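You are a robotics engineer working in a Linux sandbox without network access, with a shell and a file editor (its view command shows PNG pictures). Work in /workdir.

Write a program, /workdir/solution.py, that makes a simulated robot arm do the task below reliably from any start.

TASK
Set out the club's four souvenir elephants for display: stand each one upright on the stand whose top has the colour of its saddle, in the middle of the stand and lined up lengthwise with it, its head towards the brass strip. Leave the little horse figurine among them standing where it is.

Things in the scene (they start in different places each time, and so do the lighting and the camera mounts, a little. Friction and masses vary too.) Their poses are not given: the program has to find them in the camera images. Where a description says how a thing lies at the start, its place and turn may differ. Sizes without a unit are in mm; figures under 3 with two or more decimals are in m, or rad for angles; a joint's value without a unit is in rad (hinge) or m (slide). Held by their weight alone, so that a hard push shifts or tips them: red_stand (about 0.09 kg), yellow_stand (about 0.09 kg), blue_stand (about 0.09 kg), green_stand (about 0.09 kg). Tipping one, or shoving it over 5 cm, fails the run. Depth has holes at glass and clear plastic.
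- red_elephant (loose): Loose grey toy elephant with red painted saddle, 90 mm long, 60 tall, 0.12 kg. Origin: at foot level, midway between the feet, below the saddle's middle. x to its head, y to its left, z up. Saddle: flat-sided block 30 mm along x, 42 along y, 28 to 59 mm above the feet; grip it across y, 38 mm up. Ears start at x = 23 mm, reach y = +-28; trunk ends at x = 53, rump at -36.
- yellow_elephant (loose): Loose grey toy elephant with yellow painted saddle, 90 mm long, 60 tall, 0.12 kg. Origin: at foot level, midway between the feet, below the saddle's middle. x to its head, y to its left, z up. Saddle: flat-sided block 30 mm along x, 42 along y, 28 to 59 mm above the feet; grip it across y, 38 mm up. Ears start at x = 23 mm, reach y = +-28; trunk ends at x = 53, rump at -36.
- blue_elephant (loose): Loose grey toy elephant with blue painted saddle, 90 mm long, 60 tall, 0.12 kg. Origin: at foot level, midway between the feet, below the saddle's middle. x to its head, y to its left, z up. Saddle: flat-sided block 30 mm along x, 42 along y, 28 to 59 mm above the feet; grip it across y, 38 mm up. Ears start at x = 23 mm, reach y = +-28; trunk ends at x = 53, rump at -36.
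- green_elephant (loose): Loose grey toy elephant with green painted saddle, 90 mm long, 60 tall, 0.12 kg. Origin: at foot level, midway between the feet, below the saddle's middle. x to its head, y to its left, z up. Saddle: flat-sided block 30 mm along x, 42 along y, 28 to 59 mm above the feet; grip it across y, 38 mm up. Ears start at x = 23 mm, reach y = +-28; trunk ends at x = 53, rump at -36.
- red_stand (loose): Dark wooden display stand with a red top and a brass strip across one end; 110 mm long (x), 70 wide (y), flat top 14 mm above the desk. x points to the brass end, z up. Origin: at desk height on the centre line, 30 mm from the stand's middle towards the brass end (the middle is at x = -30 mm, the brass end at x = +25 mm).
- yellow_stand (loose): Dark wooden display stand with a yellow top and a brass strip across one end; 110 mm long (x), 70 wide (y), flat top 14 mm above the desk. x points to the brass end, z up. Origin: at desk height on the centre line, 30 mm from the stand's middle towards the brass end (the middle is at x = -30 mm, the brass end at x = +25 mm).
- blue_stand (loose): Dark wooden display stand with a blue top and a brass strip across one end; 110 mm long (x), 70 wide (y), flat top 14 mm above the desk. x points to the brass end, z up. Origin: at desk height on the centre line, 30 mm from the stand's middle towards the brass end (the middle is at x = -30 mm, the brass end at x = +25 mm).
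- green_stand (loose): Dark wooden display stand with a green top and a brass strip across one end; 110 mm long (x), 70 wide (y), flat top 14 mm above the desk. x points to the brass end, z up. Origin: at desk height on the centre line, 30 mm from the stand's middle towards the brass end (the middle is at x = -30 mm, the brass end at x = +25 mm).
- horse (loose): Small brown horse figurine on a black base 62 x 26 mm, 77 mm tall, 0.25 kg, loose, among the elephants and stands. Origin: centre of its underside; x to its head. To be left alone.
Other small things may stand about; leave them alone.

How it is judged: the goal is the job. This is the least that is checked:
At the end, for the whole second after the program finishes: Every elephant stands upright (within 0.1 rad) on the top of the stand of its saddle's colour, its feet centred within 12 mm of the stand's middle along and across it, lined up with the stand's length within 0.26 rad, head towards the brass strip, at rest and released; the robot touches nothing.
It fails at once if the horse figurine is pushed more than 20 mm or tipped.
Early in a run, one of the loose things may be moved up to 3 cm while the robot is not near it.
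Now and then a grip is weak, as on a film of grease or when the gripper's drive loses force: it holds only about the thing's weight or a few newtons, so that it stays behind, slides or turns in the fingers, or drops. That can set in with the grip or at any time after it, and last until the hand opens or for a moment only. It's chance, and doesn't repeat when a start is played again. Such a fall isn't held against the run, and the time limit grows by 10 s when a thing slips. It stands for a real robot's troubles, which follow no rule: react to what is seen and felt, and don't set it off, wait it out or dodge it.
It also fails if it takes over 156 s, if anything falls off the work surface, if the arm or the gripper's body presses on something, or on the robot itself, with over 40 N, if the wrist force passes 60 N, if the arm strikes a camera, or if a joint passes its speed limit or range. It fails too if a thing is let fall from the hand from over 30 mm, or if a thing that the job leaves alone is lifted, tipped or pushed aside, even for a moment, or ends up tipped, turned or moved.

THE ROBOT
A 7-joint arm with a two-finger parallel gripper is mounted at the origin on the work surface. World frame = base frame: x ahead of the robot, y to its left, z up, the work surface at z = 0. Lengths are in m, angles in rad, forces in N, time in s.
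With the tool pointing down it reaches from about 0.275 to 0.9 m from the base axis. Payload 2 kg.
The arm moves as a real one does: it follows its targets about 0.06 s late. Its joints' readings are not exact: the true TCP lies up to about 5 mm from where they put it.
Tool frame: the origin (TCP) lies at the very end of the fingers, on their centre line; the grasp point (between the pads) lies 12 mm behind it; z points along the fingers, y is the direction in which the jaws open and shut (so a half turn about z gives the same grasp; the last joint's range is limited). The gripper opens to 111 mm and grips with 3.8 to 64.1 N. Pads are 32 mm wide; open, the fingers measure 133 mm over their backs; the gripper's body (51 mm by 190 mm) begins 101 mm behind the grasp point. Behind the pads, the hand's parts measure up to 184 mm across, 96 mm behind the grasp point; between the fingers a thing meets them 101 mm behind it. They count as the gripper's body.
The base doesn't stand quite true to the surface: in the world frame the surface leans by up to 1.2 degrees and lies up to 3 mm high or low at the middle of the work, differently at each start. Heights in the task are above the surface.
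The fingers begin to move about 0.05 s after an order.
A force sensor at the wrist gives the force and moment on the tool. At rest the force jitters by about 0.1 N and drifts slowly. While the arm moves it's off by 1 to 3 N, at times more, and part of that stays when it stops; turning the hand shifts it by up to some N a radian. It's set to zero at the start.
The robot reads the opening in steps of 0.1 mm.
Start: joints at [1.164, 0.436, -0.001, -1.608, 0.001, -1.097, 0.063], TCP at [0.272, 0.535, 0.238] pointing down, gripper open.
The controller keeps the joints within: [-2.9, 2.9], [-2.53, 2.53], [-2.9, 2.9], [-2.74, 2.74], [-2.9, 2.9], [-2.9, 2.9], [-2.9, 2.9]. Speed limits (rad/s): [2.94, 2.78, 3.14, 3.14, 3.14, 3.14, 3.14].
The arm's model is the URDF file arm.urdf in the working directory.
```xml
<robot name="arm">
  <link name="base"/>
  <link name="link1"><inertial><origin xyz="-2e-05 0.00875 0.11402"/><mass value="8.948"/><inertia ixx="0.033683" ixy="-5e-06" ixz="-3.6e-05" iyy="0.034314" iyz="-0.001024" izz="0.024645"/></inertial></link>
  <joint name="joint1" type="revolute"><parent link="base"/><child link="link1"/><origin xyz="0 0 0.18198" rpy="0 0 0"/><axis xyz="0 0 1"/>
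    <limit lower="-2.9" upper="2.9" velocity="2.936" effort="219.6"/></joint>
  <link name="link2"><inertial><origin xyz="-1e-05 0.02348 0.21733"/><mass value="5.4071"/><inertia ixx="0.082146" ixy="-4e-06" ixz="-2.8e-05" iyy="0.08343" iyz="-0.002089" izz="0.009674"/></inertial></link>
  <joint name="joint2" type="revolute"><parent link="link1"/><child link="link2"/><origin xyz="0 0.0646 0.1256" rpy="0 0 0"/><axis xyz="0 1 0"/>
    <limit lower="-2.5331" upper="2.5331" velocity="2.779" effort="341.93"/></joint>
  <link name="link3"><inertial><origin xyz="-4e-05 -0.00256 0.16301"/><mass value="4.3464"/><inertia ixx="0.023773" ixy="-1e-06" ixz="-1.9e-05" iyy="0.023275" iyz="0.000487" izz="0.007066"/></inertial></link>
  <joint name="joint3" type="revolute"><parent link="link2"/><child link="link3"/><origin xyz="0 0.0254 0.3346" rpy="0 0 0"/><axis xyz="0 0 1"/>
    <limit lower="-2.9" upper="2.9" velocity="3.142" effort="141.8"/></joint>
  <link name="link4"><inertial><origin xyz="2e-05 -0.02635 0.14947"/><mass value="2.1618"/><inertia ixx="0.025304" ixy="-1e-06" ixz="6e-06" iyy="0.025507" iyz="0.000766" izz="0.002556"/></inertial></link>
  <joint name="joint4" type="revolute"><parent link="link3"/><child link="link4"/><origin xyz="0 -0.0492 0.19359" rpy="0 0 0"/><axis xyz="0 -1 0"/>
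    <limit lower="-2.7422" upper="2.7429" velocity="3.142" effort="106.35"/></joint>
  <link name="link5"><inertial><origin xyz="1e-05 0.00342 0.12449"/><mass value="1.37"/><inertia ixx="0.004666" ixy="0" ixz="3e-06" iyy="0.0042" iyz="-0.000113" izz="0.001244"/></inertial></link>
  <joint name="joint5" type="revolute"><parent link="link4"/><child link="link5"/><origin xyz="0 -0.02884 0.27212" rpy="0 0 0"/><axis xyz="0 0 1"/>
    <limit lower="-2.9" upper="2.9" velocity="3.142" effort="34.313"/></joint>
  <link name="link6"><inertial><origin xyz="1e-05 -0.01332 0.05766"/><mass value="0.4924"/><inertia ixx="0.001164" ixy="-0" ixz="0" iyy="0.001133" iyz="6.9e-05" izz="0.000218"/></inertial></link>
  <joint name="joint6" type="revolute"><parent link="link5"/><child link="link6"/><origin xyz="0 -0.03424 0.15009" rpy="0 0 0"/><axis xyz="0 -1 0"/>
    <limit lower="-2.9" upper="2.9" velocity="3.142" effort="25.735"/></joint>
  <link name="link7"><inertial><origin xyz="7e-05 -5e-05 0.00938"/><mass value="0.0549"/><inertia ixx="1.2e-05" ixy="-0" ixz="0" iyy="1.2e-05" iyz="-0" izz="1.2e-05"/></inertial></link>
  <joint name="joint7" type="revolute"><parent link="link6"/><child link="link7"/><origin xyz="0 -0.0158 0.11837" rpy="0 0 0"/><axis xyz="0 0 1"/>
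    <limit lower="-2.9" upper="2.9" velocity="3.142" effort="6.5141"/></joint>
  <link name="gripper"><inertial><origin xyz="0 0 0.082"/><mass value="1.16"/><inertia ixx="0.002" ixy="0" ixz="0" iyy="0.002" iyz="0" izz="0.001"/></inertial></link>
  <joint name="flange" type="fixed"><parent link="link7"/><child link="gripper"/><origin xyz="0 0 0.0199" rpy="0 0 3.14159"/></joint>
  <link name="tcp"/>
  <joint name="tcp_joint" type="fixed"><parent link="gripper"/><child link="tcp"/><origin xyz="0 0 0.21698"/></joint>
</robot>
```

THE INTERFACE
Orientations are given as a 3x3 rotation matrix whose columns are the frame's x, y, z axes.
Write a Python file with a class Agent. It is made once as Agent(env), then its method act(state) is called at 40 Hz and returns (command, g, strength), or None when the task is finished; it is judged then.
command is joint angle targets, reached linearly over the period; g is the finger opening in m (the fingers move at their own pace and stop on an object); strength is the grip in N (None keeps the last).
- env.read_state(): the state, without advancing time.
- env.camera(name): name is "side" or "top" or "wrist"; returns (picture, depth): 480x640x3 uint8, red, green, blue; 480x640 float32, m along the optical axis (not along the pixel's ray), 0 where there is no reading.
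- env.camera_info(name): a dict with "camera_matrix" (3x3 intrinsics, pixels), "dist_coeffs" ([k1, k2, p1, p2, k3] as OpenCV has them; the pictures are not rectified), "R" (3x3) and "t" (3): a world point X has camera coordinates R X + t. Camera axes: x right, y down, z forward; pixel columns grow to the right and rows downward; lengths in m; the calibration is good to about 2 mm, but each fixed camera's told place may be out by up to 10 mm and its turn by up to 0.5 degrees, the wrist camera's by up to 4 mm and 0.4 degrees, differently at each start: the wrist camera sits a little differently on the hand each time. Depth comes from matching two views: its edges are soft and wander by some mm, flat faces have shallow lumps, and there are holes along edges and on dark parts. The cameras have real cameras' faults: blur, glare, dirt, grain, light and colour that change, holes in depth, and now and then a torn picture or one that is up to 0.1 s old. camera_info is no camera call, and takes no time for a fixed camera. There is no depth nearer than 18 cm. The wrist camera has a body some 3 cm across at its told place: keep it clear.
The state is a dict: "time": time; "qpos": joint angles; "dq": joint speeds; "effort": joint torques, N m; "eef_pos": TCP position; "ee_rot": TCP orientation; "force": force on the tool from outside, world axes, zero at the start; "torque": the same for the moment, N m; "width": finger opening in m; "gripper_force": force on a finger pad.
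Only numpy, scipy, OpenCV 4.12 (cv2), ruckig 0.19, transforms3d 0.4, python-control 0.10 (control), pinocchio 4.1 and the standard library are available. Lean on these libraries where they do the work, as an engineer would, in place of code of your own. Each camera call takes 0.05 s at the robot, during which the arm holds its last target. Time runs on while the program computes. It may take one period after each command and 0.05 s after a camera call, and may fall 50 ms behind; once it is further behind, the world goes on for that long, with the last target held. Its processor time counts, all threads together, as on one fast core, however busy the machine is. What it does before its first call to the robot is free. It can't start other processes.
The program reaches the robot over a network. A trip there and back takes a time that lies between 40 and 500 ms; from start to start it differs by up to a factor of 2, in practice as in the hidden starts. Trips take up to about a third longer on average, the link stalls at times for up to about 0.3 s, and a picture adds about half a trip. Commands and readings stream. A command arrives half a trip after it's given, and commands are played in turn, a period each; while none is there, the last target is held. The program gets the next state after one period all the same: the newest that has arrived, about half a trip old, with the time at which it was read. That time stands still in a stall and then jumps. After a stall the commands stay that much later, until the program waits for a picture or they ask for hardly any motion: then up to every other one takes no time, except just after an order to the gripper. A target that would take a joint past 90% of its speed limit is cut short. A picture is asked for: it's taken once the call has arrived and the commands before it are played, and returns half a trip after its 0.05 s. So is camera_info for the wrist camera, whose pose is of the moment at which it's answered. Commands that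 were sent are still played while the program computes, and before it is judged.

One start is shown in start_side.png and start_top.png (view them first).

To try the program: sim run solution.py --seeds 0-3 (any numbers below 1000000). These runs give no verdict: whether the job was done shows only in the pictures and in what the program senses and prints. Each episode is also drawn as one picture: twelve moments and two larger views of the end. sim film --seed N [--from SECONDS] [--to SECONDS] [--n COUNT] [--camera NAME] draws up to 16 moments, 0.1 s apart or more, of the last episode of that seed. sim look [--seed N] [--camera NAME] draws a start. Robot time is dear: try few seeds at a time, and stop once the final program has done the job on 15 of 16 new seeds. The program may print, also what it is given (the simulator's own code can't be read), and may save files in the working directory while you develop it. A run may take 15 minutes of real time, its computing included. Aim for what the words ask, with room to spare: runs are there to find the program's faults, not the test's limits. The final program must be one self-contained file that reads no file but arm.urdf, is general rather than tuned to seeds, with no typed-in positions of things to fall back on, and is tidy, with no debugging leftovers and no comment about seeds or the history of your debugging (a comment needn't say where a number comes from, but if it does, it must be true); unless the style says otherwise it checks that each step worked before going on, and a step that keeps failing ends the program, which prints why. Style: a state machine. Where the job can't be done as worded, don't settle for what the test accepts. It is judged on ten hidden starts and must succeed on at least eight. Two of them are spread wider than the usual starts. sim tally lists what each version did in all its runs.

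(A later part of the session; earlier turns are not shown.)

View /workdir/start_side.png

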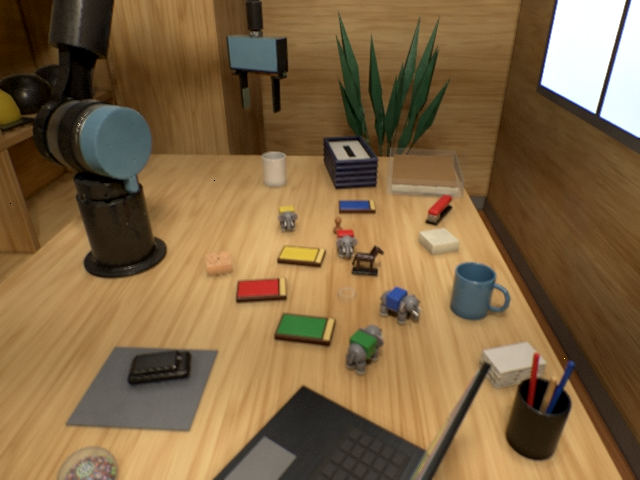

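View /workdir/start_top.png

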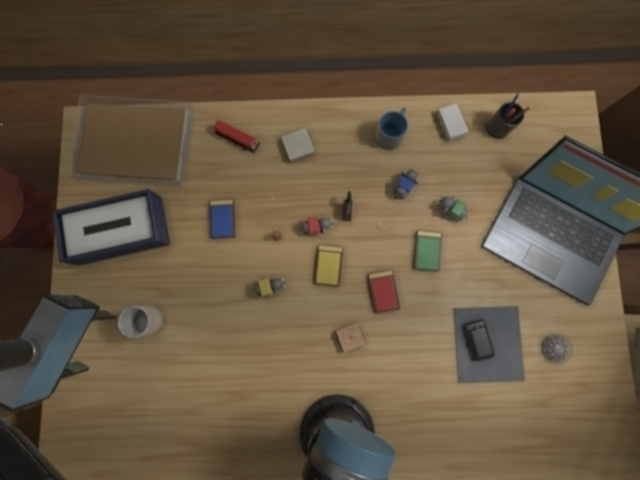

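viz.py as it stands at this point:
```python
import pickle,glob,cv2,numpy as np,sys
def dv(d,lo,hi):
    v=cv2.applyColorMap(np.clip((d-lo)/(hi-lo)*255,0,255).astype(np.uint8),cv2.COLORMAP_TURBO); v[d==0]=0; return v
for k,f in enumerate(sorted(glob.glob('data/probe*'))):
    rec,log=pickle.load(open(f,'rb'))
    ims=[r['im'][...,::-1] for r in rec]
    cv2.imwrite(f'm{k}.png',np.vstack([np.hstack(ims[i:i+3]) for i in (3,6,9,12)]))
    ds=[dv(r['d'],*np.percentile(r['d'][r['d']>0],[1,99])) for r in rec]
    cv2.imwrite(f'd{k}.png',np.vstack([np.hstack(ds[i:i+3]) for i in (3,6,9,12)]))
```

```bash
cd /workdir; cat > an.py <<'EOF'
import pickle,glob,cv2,numpy as np,sys
np.set_printoptions(precision=4,suppress=True,linewidth=160)
def cloud(r):
    ci=r['ci'];u,v=np.meshgrid(np.arange(640.),np.arange(480.))
    n=cv2.undistortPoints(np.dstack([u,v]).reshape(-1,1,2),ci['camera_matrix'],ci['dist_coeffs']).reshape(480,640,2)
    P=np.dstack([n,np.ones((480,640))])*r['d'][...,None]
    return (P-ci['t'])@ci['R']
def plane(P,ok):
    X=P[ok&(abs(P[...,2])<.03)][::7]; w=np.ones(len(X),bool)
    for th in (.01,.005,.003,.002,.002):
        c=np.linalg.lstsq(np.c_[X[w,:2]-[.55,0],np.ones(w.sum())],X[w,2],rcond=None)[0]
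        e=X[:,2]-np.c_[X[:,:2]-[.55,0],np.ones(len(X))]@c; w=abs(e)<th
    return c,e[w].std()
if __name__=='__main__':
  for k,f in enumerate(sorted(glob.glob('data/probe*'))):
    rec,log=pickle.load(open(f,'rb')); out=[]
    for i,r in enumerate(rec):
        P=cloud(r);ok=r['d']>0
        c,s=plane(P,ok&(P[...,0]>.15)&(P[...,0]<.85)&(abs(P[...,1])<.7)); print(i,r['name'],c,round(s,4))
        h=P[...,2]-((P[...,:2]-[.55,0])@c[:2]+c[2])
        v=cv2.applyColorMap(np.clip((h+.01)/.12*255,0,255).astype(np.uint8),cv2.COLORMAP_TURBO); v[~ok]=0
        if i in(0,1): out.append(cv2.resize(v[80:400,100:540],None,fx=2,fy=2,interpolation=0))
        if r['name']=='wrist':
            st=r['st'];T=(P-st['eef_pos'])@st['ee_rot']; m=ok&(abs(T[...,2])<.04)&(abs(T[...,0])<.03)&(abs(T[...,1])<.08)
            if i in(2,5,11,12,13):
                import matplotlib
    cv2.imwrite(f'h{k}.png',np.hstack(out))
    print('tall',)
EOF
python -c "import matplotlib" ; sed -i 's/import matplotlib/pass/' an.py; python an.py
python - <<'EOF'
import pickle,glob,numpy as np,cv2
np.set_printoptions(precision=4,suppress=True,linewidth=160)
rec,log=pickle.load(open(sorted(glob.glob('/workdir/data/probe*'))[0],'rb'))
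for st,q,g in log[150:330:3]+log[-82:-40:2]: print(round(st['time'],3),q[[0,1,3,5]],(st['qpos']-q)[[0,1,3,5]],st['force'],round(st['width'],4),g)
cv2.imwrite('/workdir/m.png',np.vstack([cv2.imread('/workdir/h0.png'),cv2.imread('/workdir/h1.png')]))
EOF
```

View /workdir/m.png

```text
0 top [-0.0161  0.0051 -0.0074] 0.0011
1 side [-0.0215 -0.0021 -0.0043] 0.0011
2 wrist [-0.0204  0.0059 -0.0045] 0.0008
3 top [-0.0168  0.0053 -0.0075] 0.0011
4 wrist [-0.0135  0.004  -0.0007] 0.0008
5 wrist [-0.012   0.0017  0.0003] 0.0008
6 wrist [-0.0106 -0.0006  0.0011] 0.0008
7 wrist [-0.0105 -0.0006 -0.    ] 0.0007
8 wrist [-0.0108  0.002   0.0004] 0.0007
9 wrist [-0.0127  0.0029  0.0003] 0.0007
10 wrist [-0.0129  0.0043  0.0002] 0.0007
11 wrist [-0.015   0.004  -0.0011] 0.0007
12 wrist [-0.0148  0.0046 -0.001 ] 0.0007
13 wrist [-0.0149  0.0045 -0.001 ] 0.0007
14 top [-0.0162  0.0054 -0.0073] 0.0011
tall
0 top [0.0043 0.015  0.0019] 0.0011
1 side [0.008  0.0164 0.0001] 0.0011
2 wrist [ 0.0045  0.0204 -0.0018] 0.0008
3 top [0.0039 0.0149 0.0018] 0.0011
4 wrist [ 0.0048  0.0236 -0.0013] 0.0008
5 wrist [0.0072 0.0216 0.001 ] 0.0008
6 wrist [0.0102 0.0191 0.003 ] 0.0008
7 wrist [0.0106 0.0191 0.0014] 0.0007
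8 wrist [0.0082 0.0221 0.0008] 0.0007
9 wrist [0.0119 0.0195 0.0006] 0.0007
10 wrist [0.0111 0.0161 0.0007] 0.0007
11 wrist [ 0.0099  0.0212 -0.0009] 0.0007
12 wrist [ 0.0099  0.0213 -0.0009] 0.0007
13 wrist [ 0.0099  0.0213 -0.0009] 0.0007
14 top [0.004  0.015  0.0019] 0.0011
tall
4.592 [ 0.5318  0.4062 -1.7622 -0.9732] [ 0.0002 -0.      0.     -0.    ] [-0.2201  0.9173 -0.3362] 0.111 0.111
4.967 [ 0.5308  0.4059 -1.7625 -0.9731] [ 0.0012  0.0002  0.0004 -0.0001] [-0.2693  0.9004 -0.318 ] 0.111 0.111
5.025 [ 0.5183  0.4033 -1.7665 -0.9717] [ 0.0137  0.0028  0.0044 -0.0015] [-0.2502  0.9134 -0.2155] 0.111 0.111
5.1 [ 0.4847  0.3964 -1.7773 -0.9679] [ 0.0473  0.0097  0.0151 -0.0052] [-0.2345  1.3099 -0.2727] 0.111 0.111
5.183 [ 0.4291  0.3849 -1.795  -0.9617] [ 0.0984  0.0204  0.031  -0.0104] [-0.4661  2.9461  0.4851] 0.111 0.111
5.267 [ 0.3569  0.3699 -1.818  -0.9536] [ 0.1482  0.0309  0.0459 -0.0155] [ 0.1586  2.2458 -0.8495] 0.111 0.111
5.325 [ 0.2774  0.3535 -1.8434 -0.9447] [ 0.2003  0.0416  0.0621 -0.021 ] [-1.4764  4.305   0.3662] 0.111 0.111
5.408 [ 0.2016  0.3378 -1.8675 -0.9363] [ 0.2097  0.0437  0.0646 -0.0213] [-0.4623  2.7147 -1.5698] 0.111 0.111
5.492 [ 0.1396  0.325  -1.8873 -0.9293] [ 0.183   0.0381  0.0566 -0.0188] [ 1.2199  1.4171 -0.0059] 0.111 0.111
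5.567 [ 0.0985  0.3165 -1.9004 -0.9247] [ 0.1396  0.029   0.0439 -0.0149] [3.4906 0.454  0.8802] 0.111 0.111
5.642 [ 0.0795  0.3125 -1.9065 -0.9226] [ 0.0836  0.0172  0.0274 -0.01  ] [ 1.1819 -2.0367 -0.5266] 0.111 0.111
5.7 [ 0.0762  0.3119 -1.9075 -0.9222] [ 0.0457  0.0091  0.0163 -0.0069] [-0.8621 -2.3705 -0.6253] 0.111 0.111
5.783 [ 0.0762  0.3119 -1.9075 -0.9222] [ 0.0101  0.0017  0.0055 -0.0028] [-0.0192 -0.6165 -0.5005] 0.111 0.111
5.867 [ 0.0762  0.3119 -1.9075 -0.9222] [-0.0053 -0.0014  0.0003 -0.0009] [-0.2869 -0.7645 -0.0388] 0.111 0.111
5.942 [ 0.0762  0.3119 -1.9075 -0.9222] [-0.0053 -0.0015 -0.0004 -0.0002] [0.0152 0.406  0.1675] 0.111 0.111
6.333 [ 0.0754  0.312  -1.9073 -0.9223] [ 0.0043 -0.0002 -0.0006  0.0001] [-0.2356  1.0495 -0.2   ] 0.111 0.111
6.408 [ 0.0647  0.3137 -1.9047 -0.9232] [ 0.0141 -0.0019 -0.0032  0.001 ] [-0.2063  0.9934  0.1009] 0.111 0.111
6.483 [ 0.0363  0.3182 -1.8978 -0.9255] [ 0.0416 -0.0064 -0.0101  0.0034] [ 0.0763  0.9268 -0.245 ] 0.111 0.111
6.558 [-0.0108  0.3258 -1.8864 -0.9294] [ 0.0859 -0.0137 -0.0209  0.0073] [-0.131   2.1199 -0.0448] 0.111 0.111
6.617 [-0.072   0.3355 -1.8716 -0.9345] [ 0.1393 -0.0224 -0.0335  0.0123] [-0.2346  2.7829 -0.3792] 0.111 0.111
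6.7 [-0.1393  0.3462 -1.8552 -0.9401] [ 0.1808 -0.0292 -0.0429  0.0157] [-1.2984  0.8417  0.5655] 0.111 0.111
6.783 [-0.2035  0.3565 -1.8396 -0.9455] [ 0.2062 -0.033  -0.0491  0.0179] [-1.0022  2.6351 -0.6454] 0.111 0.111
6.85 [-0.256   0.3649 -1.8269 -0.9498] [ 0.2192 -0.0351 -0.0523  0.0191] [ 0.1774  2.3344 -0.8346] 0.111 0.111
6.933 [-0.2909  0.3704 -1.8184 -0.9527] [ 0.1981 -0.0314 -0.0474  0.0176] [-1.0872  1.121   0.0843] 0.111 0.111
7.0 [-0.307   0.373  -1.8146 -0.9541] [ 0.169  -0.0267 -0.0407  0.0154] [ 0.0395  0.1732 -0.1854] 0.111 0.111
7.075 [-0.3097  0.3734 -1.8139 -0.9543] [ 0.1244 -0.0194 -0.0303  0.012 ] [0.3361 0.4944 0.9524] 0.111 0.111
7.158 [-0.3097  0.3734 -1.8139 -0.9543] [ 0.0802 -0.0123 -0.02    0.0084] [-0.4968  1.2031 -0.0714] 0.111 0.111
7.225 [-0.3097  0.3734 -1.8139 -0.9543] [ 0.0532 -0.008  -0.0138  0.0062] [-0.1686 -0.9637 -1.0132] 0.111 0.111
7.308 [-0.3097  0.3734 -1.8139 -0.9543] [ 0.031  -0.0045 -0.0086  0.0043] [-0.4439 -0.6801  0.0676] 0.111 0.111
7.683 [-0.3097  0.3736 -1.814  -0.9539] [ 0.0128 -0.0022 -0.0027  0.0008] [0.2266 0.6511 0.1339] 0.111 0.111
7.767 [-0.3097  0.3761 -1.8159 -0.9496] [ 0.013  -0.0047 -0.0008 -0.0036] [0.2469 0.8169 0.1841] 0.111 0.111
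7.833 [-0.3097  0.3826 -1.8211 -0.938 ] [ 0.0128 -0.0112  0.0044 -0.0154] [0.0177 1.0123 0.1578] 0.111 0.111
7.908 [-0.3097  0.3933 -1.8295 -0.9187] [ 0.0105 -0.0217  0.0133 -0.0347] [0.2336 0.7864 0.2916] 0.111 0.111
7.992 [-0.3097  0.4073 -1.8405 -0.8937] [ 0.0065 -0.0342  0.0246 -0.0591] [-0.0773  0.8204  0.7624] 0.111 0.111
8.067 [-0.3097  0.4227 -1.8527 -0.8662] [ 0.0038 -0.0462  0.0359 -0.0801] [-0.2424  1.2473  0.7389] 0.111 0.111
8.142 [-0.3097  0.4374 -1.8642 -0.8399] [ 0.0022 -0.0548  0.0431 -0.0948] [0.4667 0.8523 1.0771] 0.111 0.111
8.208 [-0.3097  0.4495 -1.8737 -0.8185] [ 0.0014 -0.0586  0.0458 -0.1021] [ 0.1944  1.3635 -0.149 ] 0.111 0.111
8.283 [-0.3097  0.4574 -1.8799 -0.8042] [ 0.001  -0.0548  0.0429 -0.0966] [-0.3594  0.9444  0.7952] 0.111 0.111
8.358 [-0.3097  0.4611 -1.8828 -0.7977] [ 0.0007 -0.0452  0.0357 -0.0814] [-0.3134  0.5782 -0.1368] 0.111 0.111
8.442 [-0.3097  0.4617 -1.8833 -0.7965] [ 0.0005 -0.0314  0.0255 -0.059 ] [ 0.0717  0.772  -0.6273] 0.111 0.111
8.508 [-0.3097  0.4617 -1.8833 -0.7965] [ 0.0004 -0.0216  0.0182 -0.0427] [ 0.3007  0.6839 -0.6127] 0.111 0.111
8.592 [-0.3097  0.4617 -1.8833 -0.7965] [ 0.0002 -0.0126  0.0113 -0.0273] [-0.0054  1.0749 -0.7363] 0.111 0.111
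8.658 [-0.3097  0.4617 -1.8833 -0.7965] [ 0.0002 -0.0084  0.0078 -0.0189] [-0.1562  0.8034 -0.5935] 0.111 0.111
9.067 [-0.3089  0.4618 -1.8832 -0.7966] [-0.0008 -0.0038  0.0025 -0.0057] [0.0489 0.8505 0.1826] 0.111 0.111
9.142 [-0.2985  0.4622 -1.8824 -0.7969] [-0.0113 -0.0042  0.0017 -0.0053] [0.1272 0.8335 0.179 ] 0.111 0.111
9.217 [-0.2705  0.4634 -1.8803 -0.7979] [-0.0391 -0.0052 -0.0006 -0.0038] [0.1352 0.816  0.4751] 0.111 0.111
9.292 [-0.2242  0.4654 -1.8767 -0.7994] [-0.0853 -0.0063 -0.0048 -0.0005] [-0.0724  0.7879  0.1135] 0.111 0.111
9.367 [-0.1642  0.468  -1.8721 -0.8015] [-0.1414 -0.0076 -0.0097  0.0023] [-0.3927 -0.7874  0.1058] 0.111 0.111
9.433 [-0.0981  0.4709 -1.8669 -0.8037] [-0.1952 -0.0091 -0.0149  0.0049] [-0.4932 -1.0103  0.3847] 0.111 0.111
9.492 [-0.035   0.4736 -1.8621 -0.8059] [-0.2372 -0.0105 -0.019   0.007 ] [-1.0323 -0.7837 -0.9686] 0.111 0.111
9.583 [ 0.0165  0.4759 -1.8581 -0.8076] [-0.2334 -0.01   -0.019   0.0087] [-0.5657 -0.3945  1.3586] 0.111 0.111
9.658 [ 0.0508  0.4774 -1.8554 -0.8088] [-0.2018 -0.0085 -0.0164  0.0082] [ 0.5018 -1.8473 -0.3409] 0.111 0.111
9.733 [ 0.0666  0.478  -1.8542 -0.8094] [-0.1403 -0.0058 -0.0115  0.0066] [1.7534 0.5811 0.2761] 0.111 0.111
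9.808 [ 0.0693  0.4781 -1.854  -0.8094] [-0.0691 -0.0027 -0.0063  0.0047] [2.127  2.2085 1.5789] 0.111 0.111
9.875 [ 0.0693  0.4781 -1.854  -0.8094] [-0.0207 -0.0007 -0.003   0.0032] [0.9339 4.0063 0.7231] 0.111 0.111
9.95 [ 0.0693  0.4781 -1.854  -0.8094] [ 0.0065  0.0003 -0.0015  0.0022] [ 0.3153  3.9863 -0.5021] 0.111 0.111
10.033 [ 0.0693  0.4781 -1.854  -0.8094] [ 0.0089  0.0004 -0.0011  0.0011] [ 0.182   1.5002 -0.1953] 0.111 0.111
10.417 [ 0.0693  0.4781 -1.854  -0.8094] [-0.0049  0.0004 -0.0002  0.0002] [ 0.1532  0.7426 -0.1593] 0.111 0.111
10.483 [ 0.0693  0.4781 -1.854  -0.8094] [-0.0037  0.0004 -0.0002  0.0001] [0.4622 0.873  0.1602] 0.111 0.111
10.567 [ 0.0693  0.4781 -1.854  -0.8094] [-0.0021  0.0004 -0.0001  0.0001] [ 0.1598  1.0556 -0.2218] 0.111 0.111
16.025 [ 0.4139  0.5289 -1.7617 -0.851 ] [ 0.006  -0.001   0.0007 -0.    ] [-0.1933  0.4435  0.0558] 0.111 0.111
16.067 [ 0.4139  0.5289 -1.7617 -0.851 ] [ 0.0043 -0.001   0.0007 -0.0001] [-0.1419  0.0916 -0.3093] 0.111 0.06
16.425 [ 0.4139  0.5289 -1.7617 -0.851 ] [-0.0024 -0.0004  0.0005 -0.0001] [0.2075 0.2128 0.082 ] 0.111 0.06
16.483 [ 0.4139  0.5289 -1.7617 -0.851 ] [-0.0025 -0.0002  0.0004 -0.0001] [ 0.0157  0.2041 -0.0424] 0.111 0.06
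16.525 [ 0.4139  0.5289 -1.7617 -0.851 ] [-0.0025 -0.0001  0.0003 -0.0001] [ 0.0652  0.3527 -0.1349] 0.111 0.06
16.583 [ 0.4139  0.5289 -1.7617 -0.851 ] [-0.0025 -0.0001  0.0002 -0.0001] [0.1068 0.3423 0.0211] 0.1063 0.06
16.608 [ 0.4139  0.5289 -1.7617 -0.851 ] [-0.0025 -0.      0.0001 -0.0002] [0.1006 0.3614 0.0662] 0.1011 0.06
16.683 [ 0.4139  0.5289 -1.7617 -0.851 ] [-0.0025  0.      0.0001 -0.0001] [0.0948 0.4554 0.1263] 0.0819 0.06
16.725 [ 0.4139  0.5289 -1.7617 -0.851 ] [-0.0024 -0.      0.0001 -0.0002] [0.0181 0.4618 0.116 ] 0.0706 0.06
16.775 [ 0.4139  0.5289 -1.7617 -0.851 ] [-0.0025 -0.      0.0001 -0.0001] [0.1408 0.2805 0.0402] 0.0637 0.06
16.833 [ 0.4139  0.5289 -1.7617 -0.851 ] [-0.0024 -0.     -0.     -0.0001] [ 0.0638  0.3097 -0.068 ] 0.0611 0.06
16.883 [ 0.4139  0.5289 -1.7617 -0.851 ] [-0.0024  0.      0.0001 -0.0001] [0.0823 0.2768 0.0539] 0.0604 0.06
16.933 [ 0.4139  0.5289 -1.7617 -0.851 ] [-0.0024  0.      0.     -0.0001] [0.0982 0.3634 0.0239] 0.0602 0.06
16.983 [ 0.4139  0.5289 -1.7617 -0.851 ] [-0.0025 -0.0001  0.     -0.0002] [0.0575 0.302  0.0884] 0.0601 0.06
17.033 [ 0.4139  0.5289 -1.7617 -0.851 ] [-0.0024  0.      0.     -0.0001] [0.1143 0.2811 0.1285] 0.0601 0.06
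17.083 [ 0.4139  0.5289 -1.7617 -0.851 ] [-0.0024 -0.      0.0001 -0.0001] [0.0253 0.2944 0.117 ] 0.0601 0.06
17.133 [ 0.4139  0.5289 -1.7617 -0.851 ] [-0.0025 -0.     -0.     -0.0001] [-0.0251  0.3225  0.1007] 0.0599 0.06
17.183 [ 0.4139  0.5289 -1.7617 -0.851 ] [-0.0025 -0.      0.     -0.0001] [-0.031   0.365   0.0808] 0.0599 0.06
17.233 [ 0.4139  0.5289 -1.7617 -0.851 ] [-0.0025 -0.      0.     -0.0001] [0.0707 0.3198 0.1618] 0.0599 0.06
17.283 [ 0.4139  0.5289 -1.7617 -0.851 ] [-0.0024 -0.     -0.     -0.0001] [0.1481 0.3861 0.1122] 0.0599 0.06
17.325 [ 0.4139  0.5289 -1.7617 -0.851 ] [-0.0024  0.     -0.     -0.0001] [-0.0141  0.381   0.0812] 0.0599 0.06
```

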